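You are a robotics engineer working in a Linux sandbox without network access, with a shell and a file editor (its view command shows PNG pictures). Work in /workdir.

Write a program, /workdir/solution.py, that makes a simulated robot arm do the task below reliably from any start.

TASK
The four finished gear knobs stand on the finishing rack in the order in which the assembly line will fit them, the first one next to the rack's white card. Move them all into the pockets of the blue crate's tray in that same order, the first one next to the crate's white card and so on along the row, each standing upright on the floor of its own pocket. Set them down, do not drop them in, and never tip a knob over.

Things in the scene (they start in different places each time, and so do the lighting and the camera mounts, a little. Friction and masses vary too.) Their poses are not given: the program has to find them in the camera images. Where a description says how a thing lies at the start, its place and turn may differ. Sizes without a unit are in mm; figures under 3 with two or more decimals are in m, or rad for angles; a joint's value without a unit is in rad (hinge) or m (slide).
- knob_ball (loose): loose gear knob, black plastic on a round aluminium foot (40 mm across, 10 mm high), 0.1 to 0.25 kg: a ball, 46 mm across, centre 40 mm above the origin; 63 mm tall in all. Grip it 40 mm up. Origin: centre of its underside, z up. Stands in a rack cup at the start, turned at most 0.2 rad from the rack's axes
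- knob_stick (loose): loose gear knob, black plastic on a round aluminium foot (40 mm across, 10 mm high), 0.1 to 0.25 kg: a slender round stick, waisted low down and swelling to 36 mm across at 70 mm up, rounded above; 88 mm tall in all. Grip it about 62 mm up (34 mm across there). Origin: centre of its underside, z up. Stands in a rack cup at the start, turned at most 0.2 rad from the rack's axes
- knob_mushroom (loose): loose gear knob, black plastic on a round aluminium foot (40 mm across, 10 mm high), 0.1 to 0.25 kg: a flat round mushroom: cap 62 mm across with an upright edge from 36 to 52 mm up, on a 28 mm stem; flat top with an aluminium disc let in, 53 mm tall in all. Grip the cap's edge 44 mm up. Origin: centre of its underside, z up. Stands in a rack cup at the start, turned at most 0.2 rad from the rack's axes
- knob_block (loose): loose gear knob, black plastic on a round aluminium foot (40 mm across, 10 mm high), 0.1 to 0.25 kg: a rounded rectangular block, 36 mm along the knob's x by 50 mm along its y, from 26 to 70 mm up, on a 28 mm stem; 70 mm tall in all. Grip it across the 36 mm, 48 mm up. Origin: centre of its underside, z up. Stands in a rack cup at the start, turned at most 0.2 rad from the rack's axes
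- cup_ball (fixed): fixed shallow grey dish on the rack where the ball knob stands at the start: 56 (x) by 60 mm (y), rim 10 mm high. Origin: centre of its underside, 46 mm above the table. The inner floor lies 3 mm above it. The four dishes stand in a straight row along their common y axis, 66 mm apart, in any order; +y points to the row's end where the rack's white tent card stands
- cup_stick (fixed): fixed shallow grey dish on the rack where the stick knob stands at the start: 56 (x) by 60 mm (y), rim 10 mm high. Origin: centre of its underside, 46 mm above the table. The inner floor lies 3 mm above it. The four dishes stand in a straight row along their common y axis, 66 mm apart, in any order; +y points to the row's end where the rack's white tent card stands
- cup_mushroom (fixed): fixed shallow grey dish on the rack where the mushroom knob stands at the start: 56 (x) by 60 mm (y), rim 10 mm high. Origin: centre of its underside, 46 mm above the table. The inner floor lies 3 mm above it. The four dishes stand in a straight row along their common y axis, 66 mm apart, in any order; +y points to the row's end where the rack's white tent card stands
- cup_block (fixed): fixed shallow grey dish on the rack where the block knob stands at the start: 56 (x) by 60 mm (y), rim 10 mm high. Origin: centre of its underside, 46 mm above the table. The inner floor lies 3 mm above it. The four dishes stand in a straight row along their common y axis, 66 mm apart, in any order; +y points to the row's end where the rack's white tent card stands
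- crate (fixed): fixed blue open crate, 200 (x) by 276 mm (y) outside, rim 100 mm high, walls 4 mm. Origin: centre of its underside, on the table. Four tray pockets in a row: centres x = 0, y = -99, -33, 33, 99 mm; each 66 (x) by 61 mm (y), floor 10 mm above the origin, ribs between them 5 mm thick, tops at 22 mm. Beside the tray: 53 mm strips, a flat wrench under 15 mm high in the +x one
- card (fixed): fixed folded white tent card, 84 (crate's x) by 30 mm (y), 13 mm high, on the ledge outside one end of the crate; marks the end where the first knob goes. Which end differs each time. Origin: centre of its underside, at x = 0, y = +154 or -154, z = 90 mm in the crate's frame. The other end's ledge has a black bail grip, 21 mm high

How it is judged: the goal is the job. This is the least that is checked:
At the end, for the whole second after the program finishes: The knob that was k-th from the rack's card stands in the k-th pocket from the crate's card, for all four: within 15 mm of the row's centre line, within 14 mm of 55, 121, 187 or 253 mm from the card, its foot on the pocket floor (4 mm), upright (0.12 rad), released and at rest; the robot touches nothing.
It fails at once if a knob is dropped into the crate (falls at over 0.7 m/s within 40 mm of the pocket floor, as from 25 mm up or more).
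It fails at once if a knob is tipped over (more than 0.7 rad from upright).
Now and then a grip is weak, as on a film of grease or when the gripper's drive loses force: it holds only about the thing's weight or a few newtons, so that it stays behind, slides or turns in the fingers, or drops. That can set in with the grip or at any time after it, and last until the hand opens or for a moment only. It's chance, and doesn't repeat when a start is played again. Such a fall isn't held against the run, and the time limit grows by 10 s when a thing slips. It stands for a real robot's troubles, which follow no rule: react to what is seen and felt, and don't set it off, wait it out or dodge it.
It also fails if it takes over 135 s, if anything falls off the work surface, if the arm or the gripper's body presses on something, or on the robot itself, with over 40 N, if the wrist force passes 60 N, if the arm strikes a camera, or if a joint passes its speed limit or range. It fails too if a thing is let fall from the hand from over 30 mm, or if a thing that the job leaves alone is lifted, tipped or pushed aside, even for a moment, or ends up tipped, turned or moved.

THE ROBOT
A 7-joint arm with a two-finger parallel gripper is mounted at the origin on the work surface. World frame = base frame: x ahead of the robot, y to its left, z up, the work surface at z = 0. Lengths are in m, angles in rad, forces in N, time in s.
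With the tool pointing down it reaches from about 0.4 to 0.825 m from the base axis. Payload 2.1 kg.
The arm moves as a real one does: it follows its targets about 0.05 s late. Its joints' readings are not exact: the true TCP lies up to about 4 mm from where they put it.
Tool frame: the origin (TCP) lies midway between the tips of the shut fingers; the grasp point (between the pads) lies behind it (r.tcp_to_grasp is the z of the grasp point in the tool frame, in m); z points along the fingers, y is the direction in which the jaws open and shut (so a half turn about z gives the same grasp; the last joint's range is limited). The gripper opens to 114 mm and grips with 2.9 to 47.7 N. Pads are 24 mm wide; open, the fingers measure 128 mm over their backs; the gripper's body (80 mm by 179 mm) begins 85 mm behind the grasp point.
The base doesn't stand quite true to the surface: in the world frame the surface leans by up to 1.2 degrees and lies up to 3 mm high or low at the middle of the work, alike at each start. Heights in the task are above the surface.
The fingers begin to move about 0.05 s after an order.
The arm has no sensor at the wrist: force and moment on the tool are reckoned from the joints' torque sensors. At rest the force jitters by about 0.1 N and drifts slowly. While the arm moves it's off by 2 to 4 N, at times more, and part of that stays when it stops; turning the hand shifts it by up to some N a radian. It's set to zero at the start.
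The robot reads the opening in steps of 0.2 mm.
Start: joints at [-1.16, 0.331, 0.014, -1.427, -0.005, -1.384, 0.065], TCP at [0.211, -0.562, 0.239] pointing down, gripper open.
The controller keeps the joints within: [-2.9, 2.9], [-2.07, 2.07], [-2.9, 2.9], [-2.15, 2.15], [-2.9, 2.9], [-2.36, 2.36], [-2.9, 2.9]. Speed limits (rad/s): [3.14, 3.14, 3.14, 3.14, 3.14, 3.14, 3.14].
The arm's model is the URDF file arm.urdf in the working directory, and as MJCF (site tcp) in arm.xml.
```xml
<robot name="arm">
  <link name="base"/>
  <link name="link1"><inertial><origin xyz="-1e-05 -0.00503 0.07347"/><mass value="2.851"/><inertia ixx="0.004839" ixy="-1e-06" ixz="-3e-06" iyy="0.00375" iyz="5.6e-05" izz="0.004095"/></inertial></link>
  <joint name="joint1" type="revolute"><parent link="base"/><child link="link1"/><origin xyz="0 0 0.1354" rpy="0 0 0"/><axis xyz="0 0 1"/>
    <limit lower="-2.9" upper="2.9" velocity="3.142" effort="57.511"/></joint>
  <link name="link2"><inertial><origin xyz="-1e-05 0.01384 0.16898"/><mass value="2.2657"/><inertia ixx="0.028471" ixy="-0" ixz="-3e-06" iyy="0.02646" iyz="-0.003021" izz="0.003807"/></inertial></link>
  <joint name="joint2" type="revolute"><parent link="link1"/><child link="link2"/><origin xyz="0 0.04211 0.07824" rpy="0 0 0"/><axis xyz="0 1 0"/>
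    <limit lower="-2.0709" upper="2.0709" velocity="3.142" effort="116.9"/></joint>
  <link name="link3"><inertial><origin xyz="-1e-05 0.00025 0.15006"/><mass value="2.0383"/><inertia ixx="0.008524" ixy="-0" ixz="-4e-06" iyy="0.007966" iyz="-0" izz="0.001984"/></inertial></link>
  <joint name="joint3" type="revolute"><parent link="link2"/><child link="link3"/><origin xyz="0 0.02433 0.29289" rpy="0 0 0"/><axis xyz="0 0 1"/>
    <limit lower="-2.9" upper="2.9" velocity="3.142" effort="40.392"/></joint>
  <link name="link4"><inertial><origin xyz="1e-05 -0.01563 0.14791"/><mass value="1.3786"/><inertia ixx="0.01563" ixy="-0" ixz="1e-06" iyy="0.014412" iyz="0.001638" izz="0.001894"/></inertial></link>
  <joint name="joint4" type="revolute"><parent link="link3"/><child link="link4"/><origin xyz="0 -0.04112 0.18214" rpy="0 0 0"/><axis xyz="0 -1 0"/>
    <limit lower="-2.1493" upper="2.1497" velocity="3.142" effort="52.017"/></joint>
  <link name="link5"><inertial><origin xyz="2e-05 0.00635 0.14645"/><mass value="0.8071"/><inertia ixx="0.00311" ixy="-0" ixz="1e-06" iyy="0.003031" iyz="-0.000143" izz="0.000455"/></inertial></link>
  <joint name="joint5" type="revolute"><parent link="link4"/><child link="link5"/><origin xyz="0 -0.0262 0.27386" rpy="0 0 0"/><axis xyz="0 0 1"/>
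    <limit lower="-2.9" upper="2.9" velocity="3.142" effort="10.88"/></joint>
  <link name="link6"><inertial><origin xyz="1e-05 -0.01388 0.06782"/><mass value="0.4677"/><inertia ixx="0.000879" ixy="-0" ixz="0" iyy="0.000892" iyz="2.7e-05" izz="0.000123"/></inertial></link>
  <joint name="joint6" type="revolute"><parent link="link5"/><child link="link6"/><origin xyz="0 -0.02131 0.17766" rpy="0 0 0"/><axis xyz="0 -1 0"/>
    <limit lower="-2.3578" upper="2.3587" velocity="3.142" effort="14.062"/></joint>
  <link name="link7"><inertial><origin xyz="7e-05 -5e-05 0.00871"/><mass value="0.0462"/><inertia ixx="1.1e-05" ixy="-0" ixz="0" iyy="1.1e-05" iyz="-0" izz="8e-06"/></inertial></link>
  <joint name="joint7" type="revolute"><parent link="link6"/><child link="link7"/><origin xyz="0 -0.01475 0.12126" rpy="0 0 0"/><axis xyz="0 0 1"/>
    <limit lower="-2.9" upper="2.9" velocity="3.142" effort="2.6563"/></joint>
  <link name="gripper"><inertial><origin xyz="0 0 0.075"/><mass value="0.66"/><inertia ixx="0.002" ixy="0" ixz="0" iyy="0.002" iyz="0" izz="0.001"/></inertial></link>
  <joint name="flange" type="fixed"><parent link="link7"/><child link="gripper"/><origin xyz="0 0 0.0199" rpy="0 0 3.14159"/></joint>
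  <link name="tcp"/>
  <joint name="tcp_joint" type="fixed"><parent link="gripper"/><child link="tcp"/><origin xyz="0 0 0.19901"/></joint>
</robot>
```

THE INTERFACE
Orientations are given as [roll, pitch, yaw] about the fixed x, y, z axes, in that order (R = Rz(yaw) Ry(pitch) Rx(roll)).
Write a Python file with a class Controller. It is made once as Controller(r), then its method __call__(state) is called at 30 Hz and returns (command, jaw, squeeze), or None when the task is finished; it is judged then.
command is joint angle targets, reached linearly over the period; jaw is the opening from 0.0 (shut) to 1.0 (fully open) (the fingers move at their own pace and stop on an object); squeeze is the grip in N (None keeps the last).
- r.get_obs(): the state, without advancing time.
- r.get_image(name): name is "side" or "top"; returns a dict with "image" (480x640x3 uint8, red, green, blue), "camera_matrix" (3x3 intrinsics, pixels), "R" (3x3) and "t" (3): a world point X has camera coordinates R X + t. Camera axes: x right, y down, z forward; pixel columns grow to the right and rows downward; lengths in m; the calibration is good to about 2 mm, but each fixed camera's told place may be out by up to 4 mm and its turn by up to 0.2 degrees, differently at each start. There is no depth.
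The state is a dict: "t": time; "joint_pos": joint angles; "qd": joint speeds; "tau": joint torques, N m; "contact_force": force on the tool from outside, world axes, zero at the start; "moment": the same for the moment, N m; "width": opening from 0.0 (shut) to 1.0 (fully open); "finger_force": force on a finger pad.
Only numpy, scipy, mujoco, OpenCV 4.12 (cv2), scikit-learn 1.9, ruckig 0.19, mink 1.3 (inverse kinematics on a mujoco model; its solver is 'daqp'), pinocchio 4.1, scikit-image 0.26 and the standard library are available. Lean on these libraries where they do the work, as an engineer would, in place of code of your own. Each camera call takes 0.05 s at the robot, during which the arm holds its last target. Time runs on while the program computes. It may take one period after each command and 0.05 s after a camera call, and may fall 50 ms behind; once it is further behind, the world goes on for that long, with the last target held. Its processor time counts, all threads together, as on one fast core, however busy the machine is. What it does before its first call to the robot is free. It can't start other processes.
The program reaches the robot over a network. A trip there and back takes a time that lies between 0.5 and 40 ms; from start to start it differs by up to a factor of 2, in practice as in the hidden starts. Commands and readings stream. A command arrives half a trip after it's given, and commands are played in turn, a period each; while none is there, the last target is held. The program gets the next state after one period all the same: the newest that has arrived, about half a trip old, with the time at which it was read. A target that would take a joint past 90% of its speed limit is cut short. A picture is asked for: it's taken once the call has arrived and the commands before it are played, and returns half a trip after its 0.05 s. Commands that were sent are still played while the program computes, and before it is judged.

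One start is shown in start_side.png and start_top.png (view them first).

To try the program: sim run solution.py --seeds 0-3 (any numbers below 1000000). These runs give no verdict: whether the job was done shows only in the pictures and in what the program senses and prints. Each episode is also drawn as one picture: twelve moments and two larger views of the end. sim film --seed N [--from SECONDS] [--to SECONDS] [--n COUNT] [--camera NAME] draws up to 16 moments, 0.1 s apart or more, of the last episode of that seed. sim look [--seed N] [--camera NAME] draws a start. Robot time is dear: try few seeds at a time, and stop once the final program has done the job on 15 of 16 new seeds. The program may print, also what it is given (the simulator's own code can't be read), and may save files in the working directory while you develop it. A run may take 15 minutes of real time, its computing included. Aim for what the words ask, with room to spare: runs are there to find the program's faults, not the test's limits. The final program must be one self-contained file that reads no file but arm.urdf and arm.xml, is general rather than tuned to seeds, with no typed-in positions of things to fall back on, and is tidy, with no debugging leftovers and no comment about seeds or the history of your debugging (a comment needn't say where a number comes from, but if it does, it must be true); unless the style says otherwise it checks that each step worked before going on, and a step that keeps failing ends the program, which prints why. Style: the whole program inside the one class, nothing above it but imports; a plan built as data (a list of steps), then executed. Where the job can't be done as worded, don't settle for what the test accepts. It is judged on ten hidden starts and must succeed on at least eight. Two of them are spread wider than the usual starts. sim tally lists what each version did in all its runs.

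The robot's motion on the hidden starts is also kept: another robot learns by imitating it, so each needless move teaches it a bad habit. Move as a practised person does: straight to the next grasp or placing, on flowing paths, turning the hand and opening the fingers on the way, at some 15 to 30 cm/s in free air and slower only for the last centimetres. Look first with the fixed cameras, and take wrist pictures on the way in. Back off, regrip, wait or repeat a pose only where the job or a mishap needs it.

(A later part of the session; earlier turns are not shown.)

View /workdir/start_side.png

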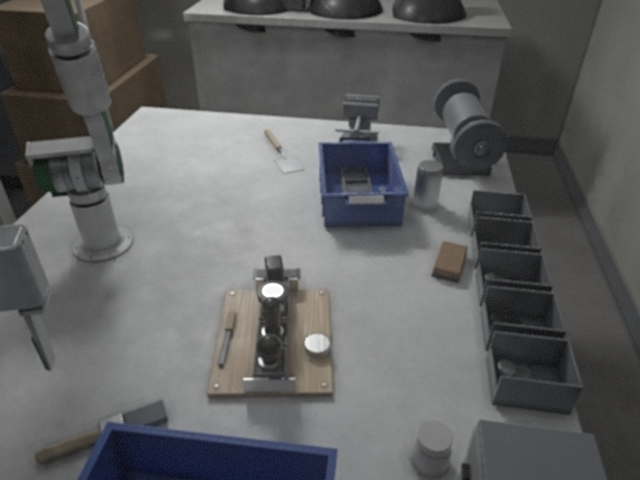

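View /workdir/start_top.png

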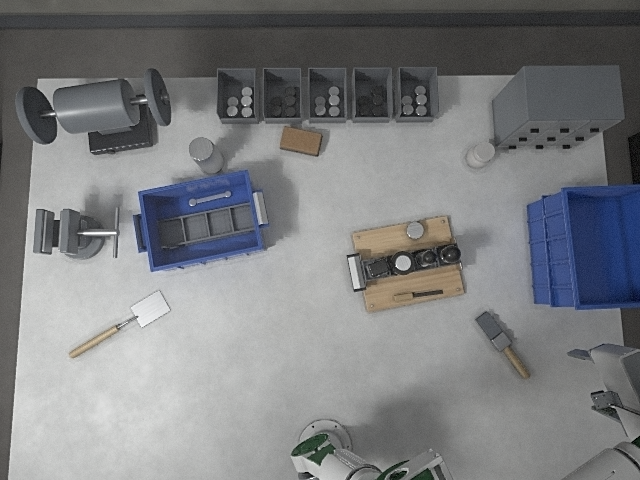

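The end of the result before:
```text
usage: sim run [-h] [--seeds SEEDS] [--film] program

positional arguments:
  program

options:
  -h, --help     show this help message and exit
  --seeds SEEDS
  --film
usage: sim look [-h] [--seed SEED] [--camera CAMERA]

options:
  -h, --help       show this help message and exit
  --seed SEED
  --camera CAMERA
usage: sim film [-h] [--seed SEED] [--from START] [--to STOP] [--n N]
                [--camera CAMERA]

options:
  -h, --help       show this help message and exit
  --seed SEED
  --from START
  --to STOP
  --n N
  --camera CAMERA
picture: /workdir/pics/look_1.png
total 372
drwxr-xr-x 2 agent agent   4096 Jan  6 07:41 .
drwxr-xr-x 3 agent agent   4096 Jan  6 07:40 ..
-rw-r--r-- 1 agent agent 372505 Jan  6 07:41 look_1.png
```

```bash
cd /workdir; mkdir -p data dev; cat > dev/capture.py <<'E'
import numpy as np, pickle, time, os
class Controller:
    def __init__(self, r):
        self.r=r
        d={'obs':r.get_obs(),'g':r.tcp_to_grasp}
        for n in ('top','side'):
            d[n]=[r.get_image(n) for _ in range(3)]
        d['obs2']=r.get_obs()
        k=len([f for f in os.listdir('data') if f.startswith('cap')])
        name='data/cap_%d.pkl'%time.time_ns()
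        pickle.dump(d,open(name,'wb'))
        print(name,d['obs'],d['obs2']['t'],d['g'],[a for a in dir(r) if a[0]!='_'])
        for n in ('top','side'): print(n,{k:v for k,v in d[n][0].items() if k!='image'})
    def __call__(self,s): return None
E
time sim run dev/capture.py --seeds 0-1; ls data pics
```

View /workdir/pics/look_1.png

```text
seed 0: ran (1.62 s)
  peaks (forces smoothed over 0.04 s; joint_speed as a share of its limit): {'wrist_N': 0.59, 'joint_speed': 0.01}
  printed:
    data/cap_1799221319671174553.pkl {'t': 0.0, 'joint_pos': array([-1.15814840e+00,  3.30598864e-01,  1.75903809e-02, -1.43148811e+00,
            2.79809107e-04, -1.38028623e+00,  6.75105226e-02]), 'qd': array([-0.00684823, -0.00154331, -0.00709646, -0.00096363, -0.02000947,
            0.00243789, -0.00356607]), 'tau': array([-4.81842199e-01, -2.40043393e+01, -1.19484834e+00,  1.00573884e+01,
           -4.30069434e-01, -1.88782289e-02,  2.59759005e-02]), 'contact_force': array([0., 0., 0.]), 'moment': array([-0.00140202, -0.00090688, -0.00210886]), 'finger_force': 0.0, 'width': 0.9998062356878633} 0.325 -0.0115 ['Unreachable', 'get_image', 'get_obs', 'tcp_to_grasp']
    top {'camera_matrix': array([[439.15223399,   0.        , 321.39356404],
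           [  0.        , 439.15223399, 234.36828142],
           [  0.        ,   0.        ,   1.        ]]), 'R': array([[-0.00589056, -0.99997647, -0.003516  ],
           [-0.98769413,  0.00636766, -0.15626826],
           [ 0.15628697,  0.00255223, -0.98770839]]), 't': array([-0.00447689,  0.54109497,  1.13860516])}
    side {'camera_matrix': array([[523.56363944,   0.        , 320.84053498],
           [  0.        , 523.56363944, 241.83362758],
           [  0.        ,   0.        ,   1.        ]]), 'R': array([[ 0.98611587,  0.16379052,  0.02735237],
           [ 0.11801952, -0.57539483, -0.80931587],
           [-0.11681986,  0.80130734, -0.58673645]]), 't': array([-5.31489799e-01,  4.11296829e-04,  1.25343141e+00])}
seed 1: ran (1.63 s)
  peaks (forces smoothed over 0.04 s; joint_speed as a share of its limit): {'wrist_N': 0.59, 'joint_speed': 0.01}
  printed:
    data/cap_1799221318436303206.pkl {'t': 0.0, 'joint_pos': array([-1.15814344e+00,  3.30603411e-01,  1.75834621e-02, -1.43149305e+00,
            2.81210589e-04, -1.38027311e+00,  6.75007164e-02]), 'qd': array([-6.27490584e-03, -8.72706229e-05,  3.83653812e-04,  2.42811534e-03,
           -1.95173213e-02, -5.38098282e-04, -2.44282666e-03]), 'tau': array([-4.79217055e-01, -2.39848058e+01, -1.18545784e+00,  1.00806409e+01,
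           -4.12669183e-01, -1.13759719e-02,  2.56700574e-02]), 'contact_force': array([0., 0., 0.]), 'moment': array([ 0.00208104, -0.00476133,  0.00140869]), 'finger_force': 0.0, 'width': 0.9998062356878633} 0.3333 -0.0115 ['Unreachable', 'get_image', 'get_obs', 'tcp_to_grasp']
    top {'camera_matrix': array([[439.15223399,   0.        , 321.39356404],
           [  0.        , 439.15223399, 234.36828142],
           [  0.        ,   0.        ,   1.        ]]), 'R': array([[-0.01995588, -0.99976715, -0.00820982],
           [-0.98609752,  0.02103658, -0.16483064],
           [ 0.16496496,  0.00480634, -0.98628772]]), 't': array([0.0157835 , 0.53931925, 1.15844307])}
    side {'camera_matrix': array([[523.56363944,   0.        , 320.84053498],
           [  0.        , 523.56363944, 241.83362758],
           [  0.        ,   0.        ,   1.        ]]), 'R': array([[ 0.98961653,  0.14367991, -0.00389927],
           [ 0.08260773, -0.5907546 , -0.80261134],
           [-0.11762263,  0.79395534, -0.59648959]]), 't': array([-0.53012383,  0.02507477,  1.25147584])}
2 run
data:
cap_1799221318436303206.pkl
cap_1799221319671174553.pkl

pics:
look_1.png

real	0m6.392s
user	0m0.026s
sys	0m0.017s
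```

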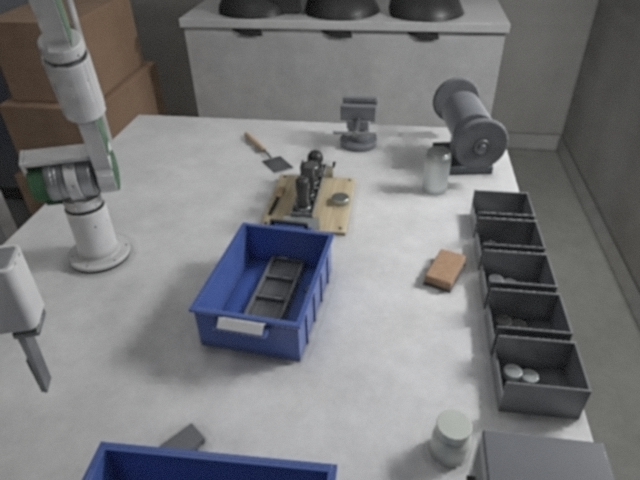

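```bash
cd /workdir; mv data/cap_1799221319671174553.pkl data/s0.pkl; mv data/cap_1799221318436303206.pkl data/s1.pkl
sed -i '/for n in (.top.,.side.): print/d; s/print(name.*/print(name)/' dev/capture.py
sim run dev/capture.py --seeds 2-19 > /tmp/o.txt
python3 - <<'E'
import re,os
t=open('/tmp/o.txt').read()
for s,f in re.findall(r'seed (\d+):.*?(data/cap_\d+.pkl)',t,re.S): os.rename(f,f'data/s{s}.pkl')
import pickle,cv2,numpy as np
for n in('top','side'):
  for k in range(2):
    ims=[pickle.load(open(f'data/s{s}.pkl','rb'))[n][0]['image'][:,:,::-1] for s in range(k*9,k*9+9)]
    cv2.imwrite(f'pics/m_{n}{k}.png',np.vstack([np.hstack(ims[i*3:i*3+3]) for i in range(3)]))
E
ls data
```

View /workdir/pics/m_top0.png

View /workdir/pics/m_top1.png

View /workdir/pics/m_side0.png

```text
s0.pkl
s1.pkl
s10.pkl
s11.pkl
s12.pkl
s13.pkl
s14.pkl
s15.pkl
s16.pkl
s17.pkl
s18.pkl
s19.pkl
s2.pkl
s3.pkl
s4.pkl
s5.pkl
s6.pkl
s7.pkl
s8.pkl
s9.pkl
```

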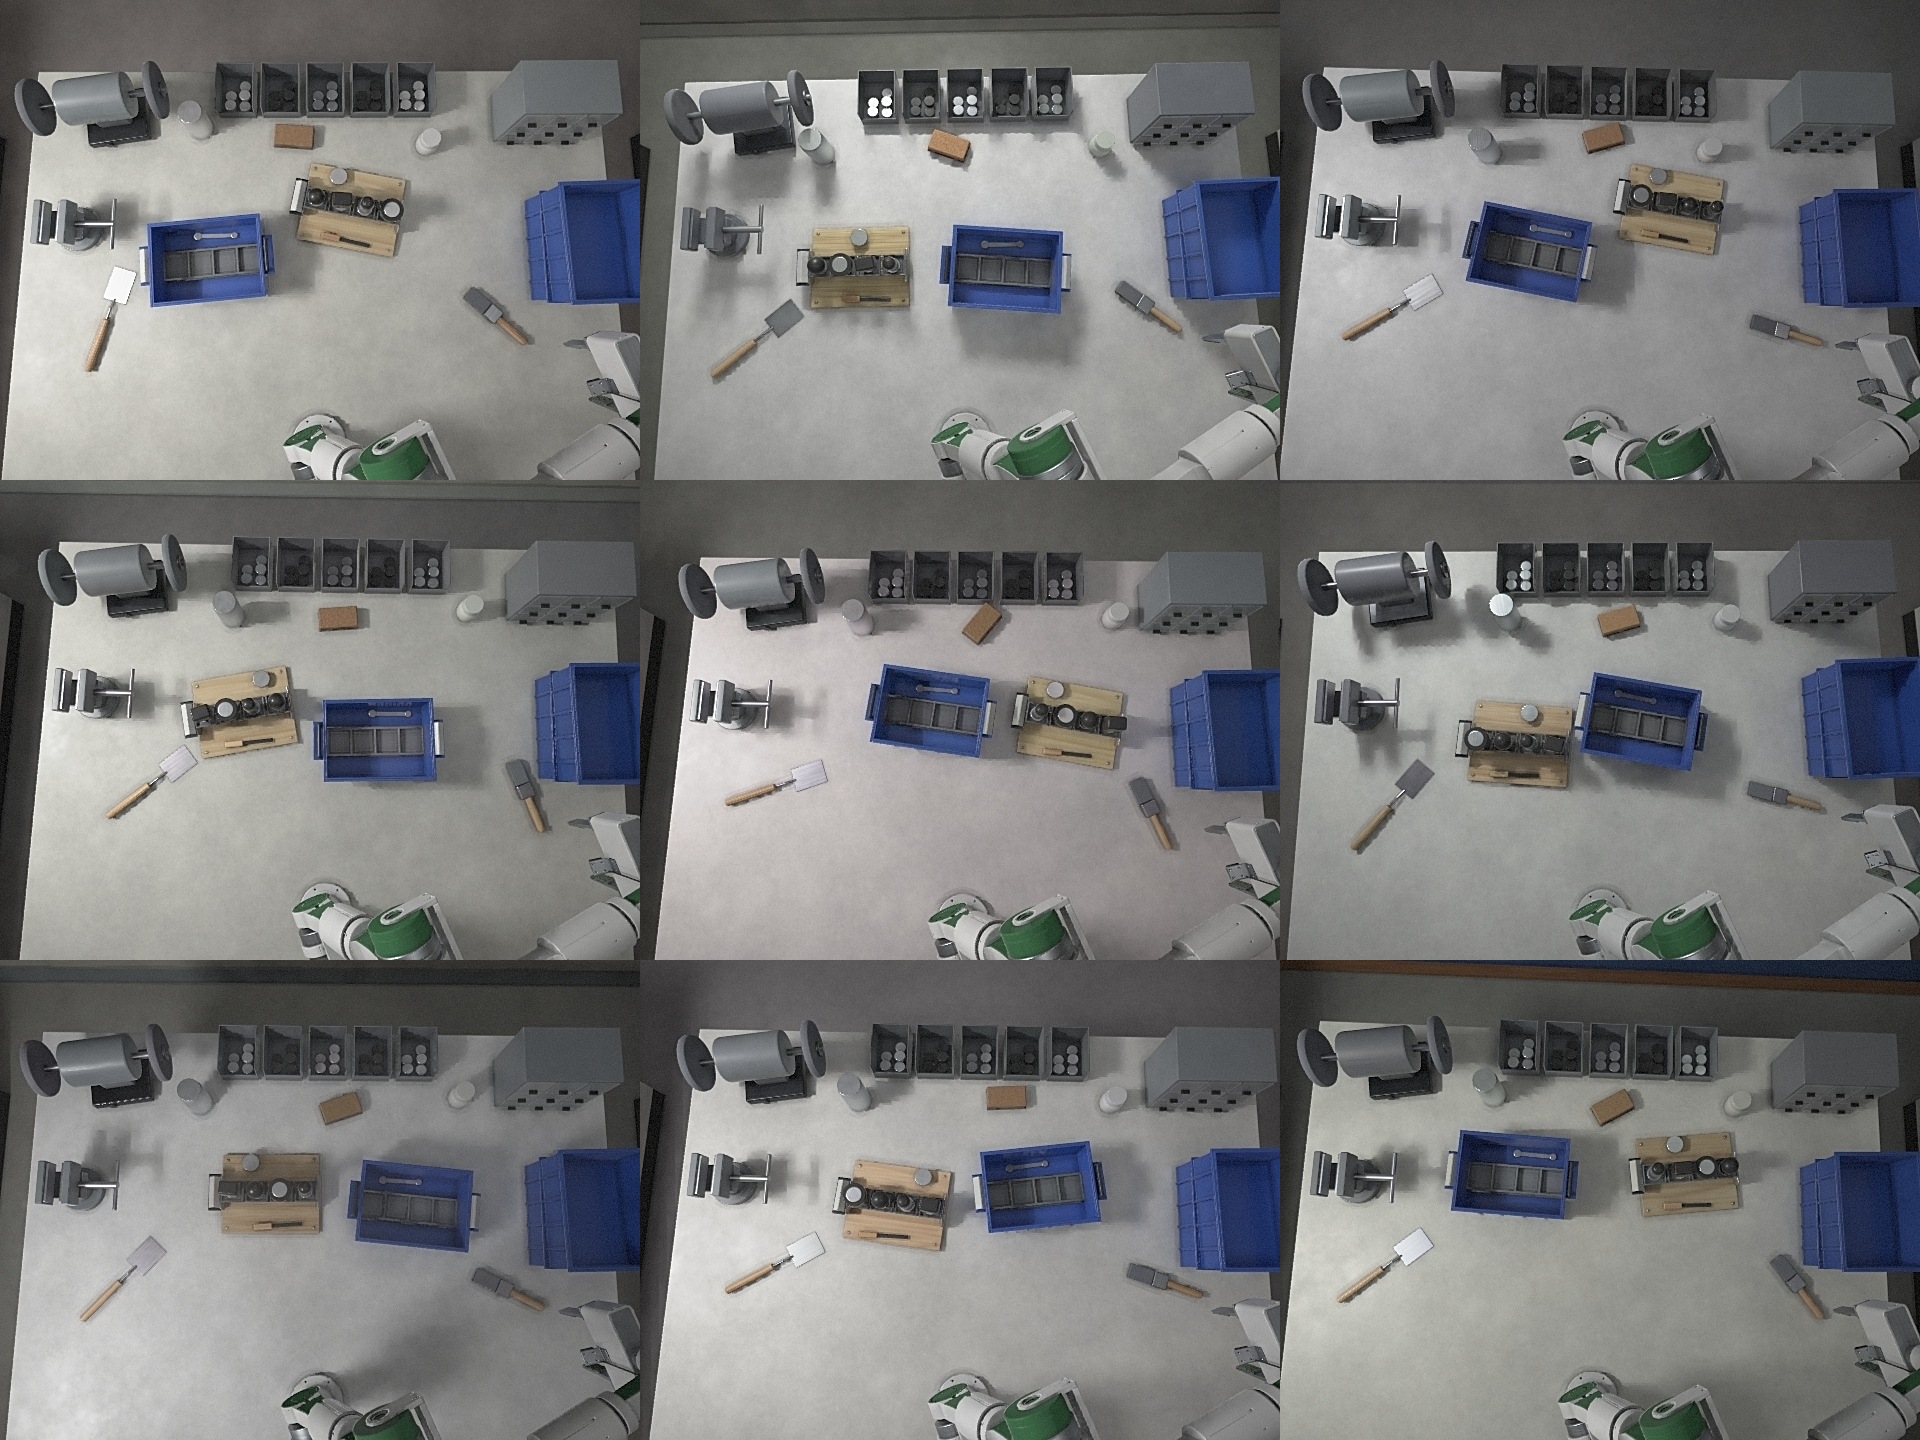

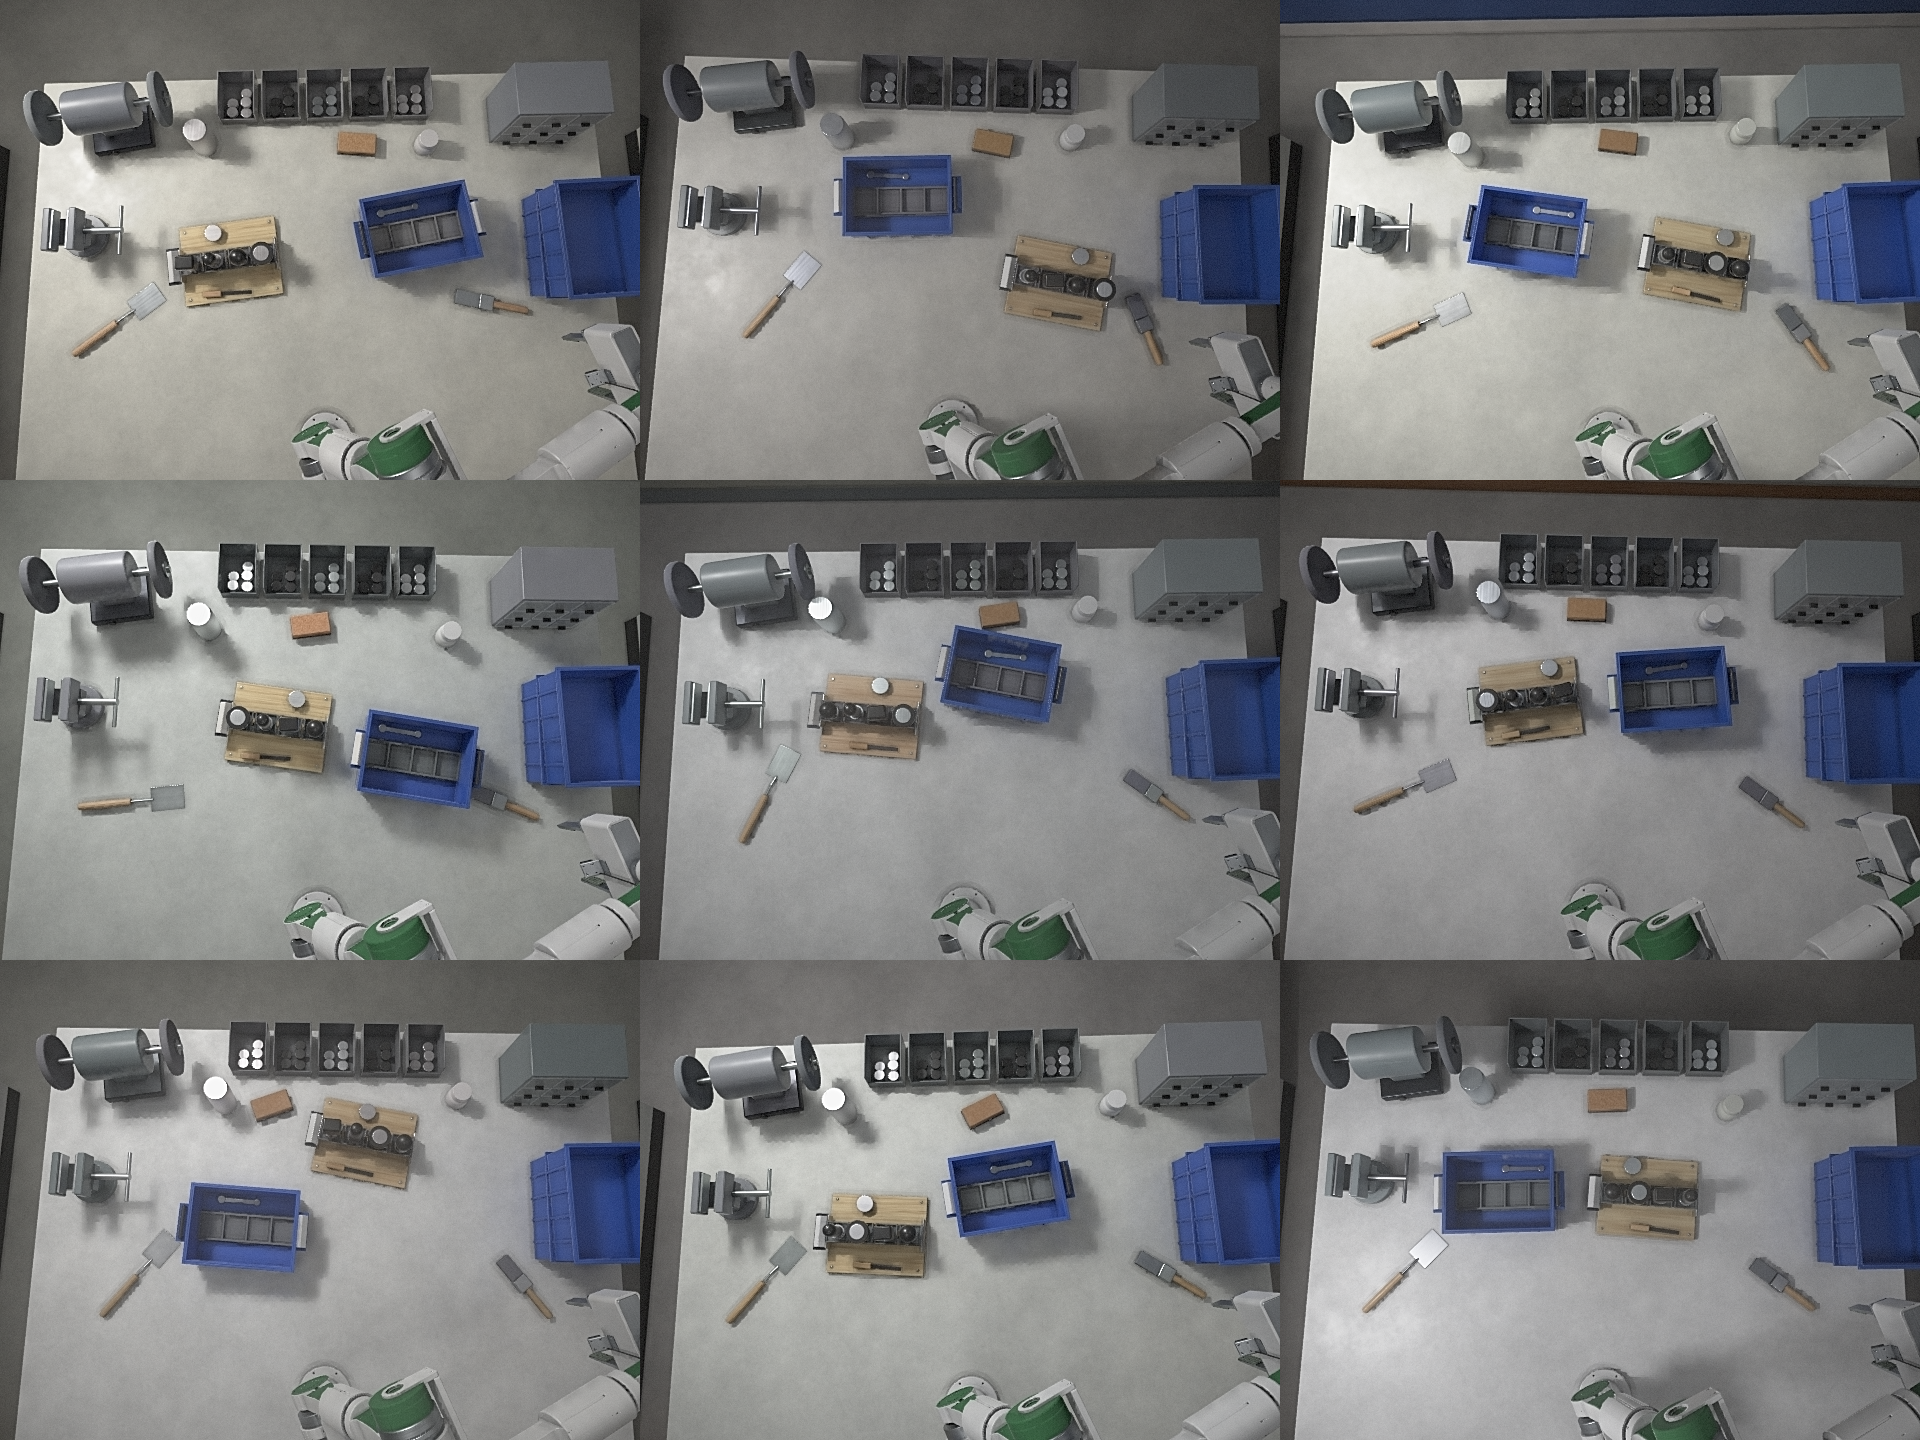

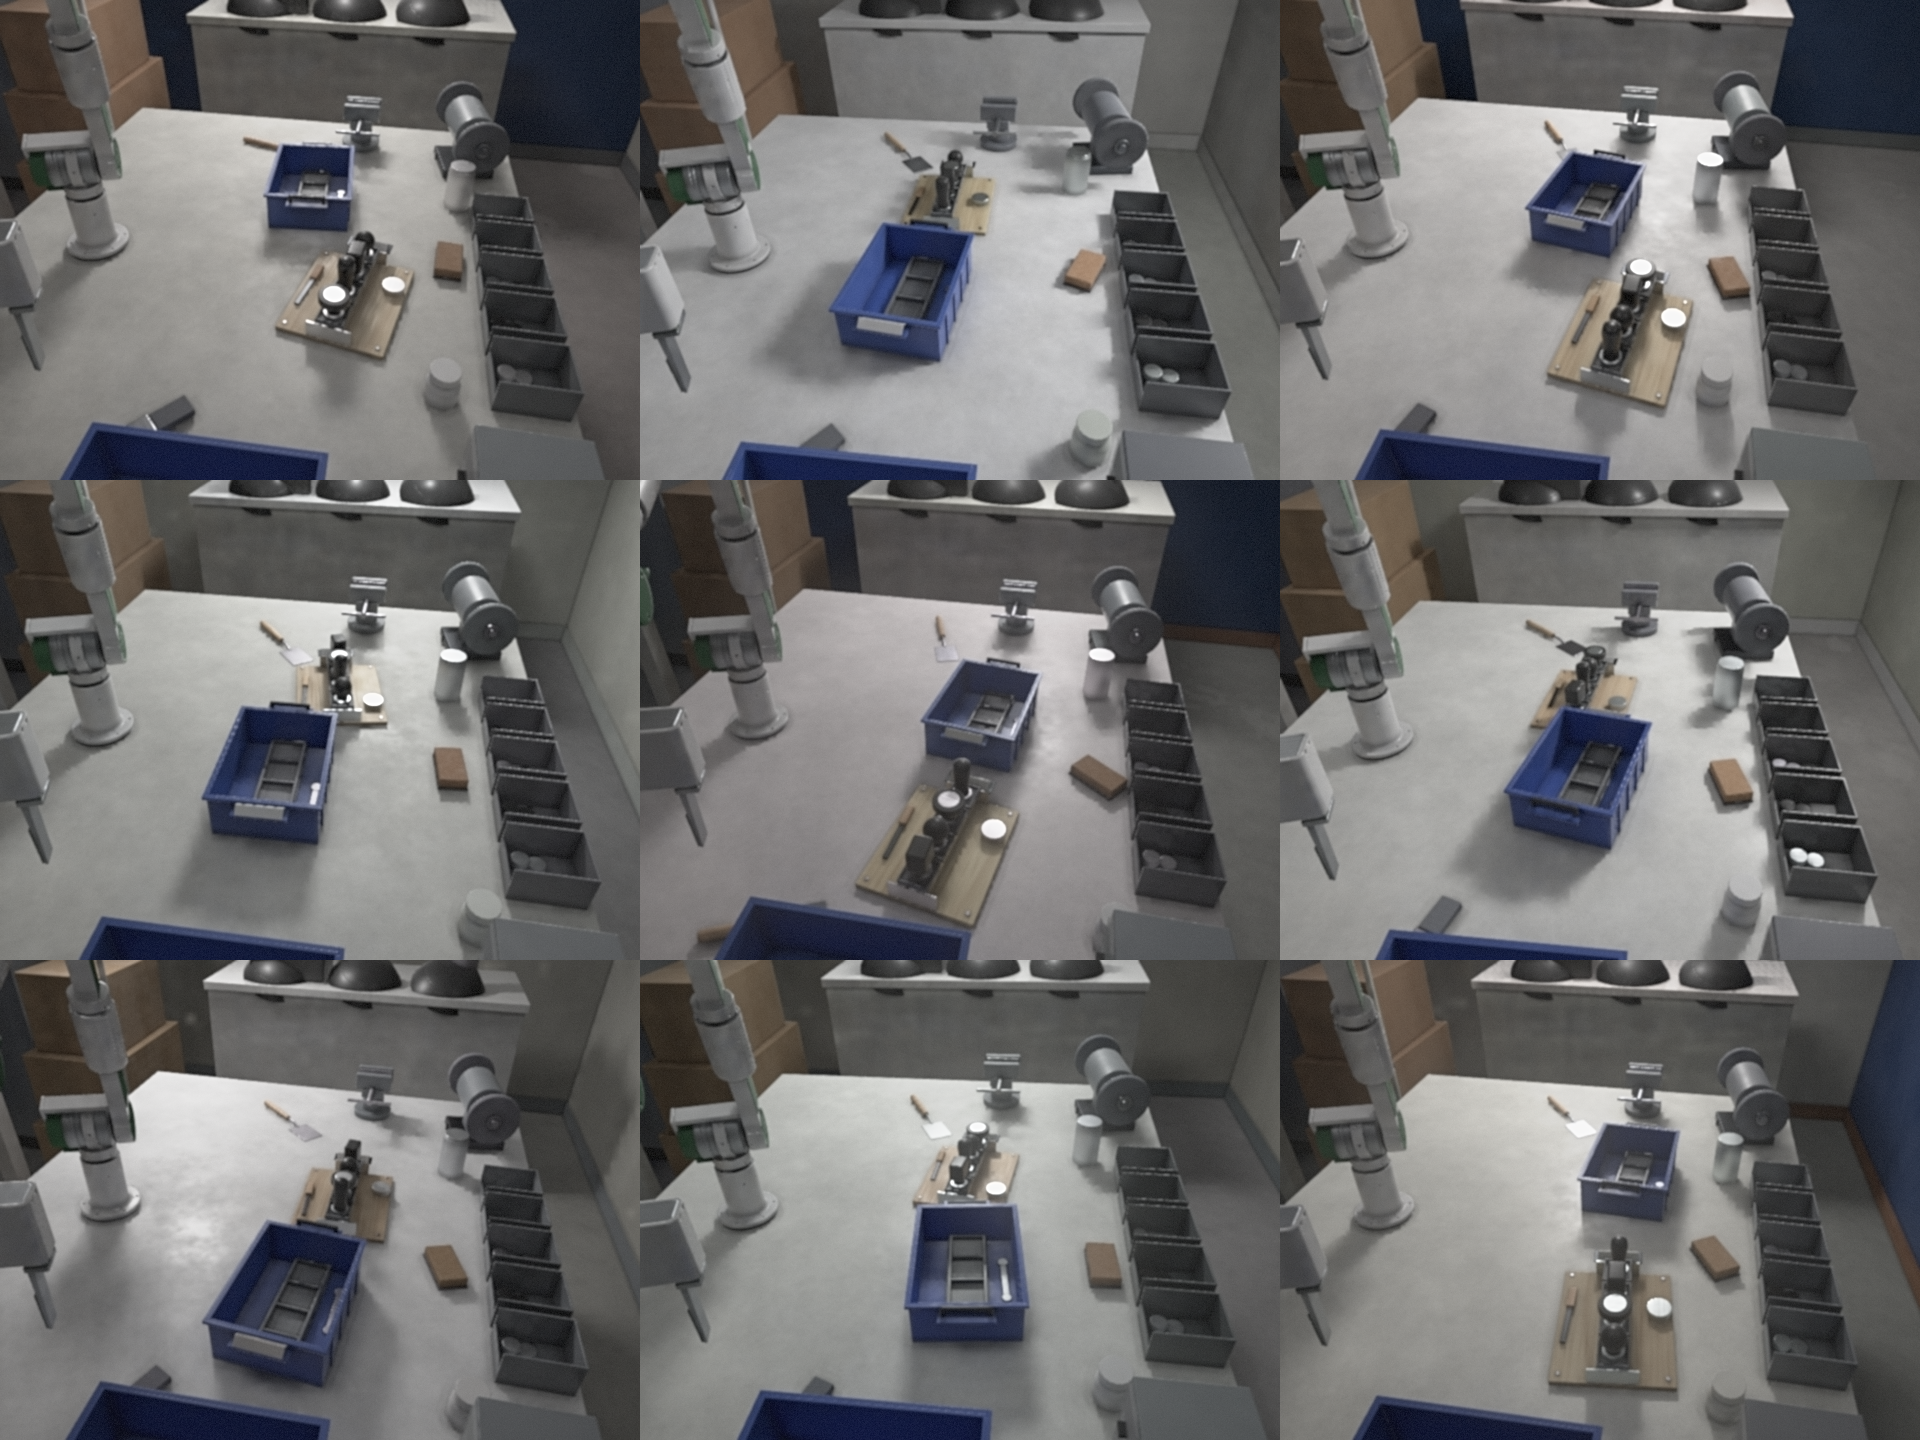

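```bash
cd /workdir; cat > dev/zoom.py <<'E'
import pickle,cv2,numpy as np
def load(s): return pickle.load(open(f'/workdir/data/s{s}.pkl','rb'))
def proj(c,X):
    p=(np.asarray(X)@c['R'].T+c['t'])@c['camera_matrix'].T; return p[...,:2]/p[...,2:]
def back(c,uv,z):
    C=-c['R'].T@c['t']; d=c['R'].T@np.linalg.solve(c['camera_matrix'],[uv[0],uv[1],1]); return C+d*(z-C[2])/d[2]
if __name__=='__main__':
  T=[];S=[]
  for s in range(12):
    d=load(s); c=d['top'][0]
    im=np.mean([x['image'] for x in d['top']],0).astype(np.uint8)
    f=cv2.GaussianBlur(im.astype(np.float32),(0,0),1)
    m=((f[...,0]-f[...,2])/(f.sum(2)+10)>0.06).astype(np.uint8)
    m=cv2.morphologyEx(m,cv2.MORPH_CLOSE,np.ones((31,31),np.uint8))
    n,l,st,ce=cv2.connectedComponentsWithStats(m[100:400]); i=1+np.argmax(st[1:,4]); u,v=ce[i]+[0,100]
    X=back(c,(u,v),0.01); print(s,X)
    g=lambda a:(255*(a/255.)**0.7).astype(np.uint8)
    T.append(g(cv2.resize(cv2.getRectSubPix(im,(140,110),(u,v)),None,fx=4.5,fy=4.5,interpolation=cv2.INTER_CUBIC)))
    im=np.mean([x['image'] for x in d['side']],0).astype(np.uint8)
    S.append(g(cv2.resize(cv2.getRectSubPix(im,(160,160),tuple(proj(d['side'][0],X+[0,0,.04]))),None,fx=3,fy=3,interpolation=cv2.INTER_CUBIC)))
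  cv2.imwrite('pics/z.png',np.vstack([np.hstack(T[i*3:i*3+3]) for i in range(4)])[...,::-1])
  cv2.imwrite('pics/z2.png',np.vstack([np.hstack(S[i*4:i*4+4]) for i in range(3)])[...,::-1])
E
python3 dev/zoom.py
```

View /workdir/pics/z.png

View /workdir/pics/z2.png

```text
0 [ 0.64015575 -0.07231906  0.01      ]
1 [0.45729766 0.29190975 0.01      ]
2 [ 0.62521366 -0.20729845  0.01      ]
3 [0.5266479  0.23857985 0.01      ]
4 [ 0.52818076 -0.29431801  0.01      ]
5 [0.45440482 0.2209971  0.01      ]
6 [0.54947936 0.13360713 0.01      ]
7 [0.50718603 0.19473974 0.01      ]
8 [ 0.60882494 -0.25355592  0.01      ]
9 [0.48388474 0.25485272 0.01      ]
10 [ 0.39228703 -0.28587306  0.01      ]
11 [ 0.4573289  -0.25288453  0.01      ]
```

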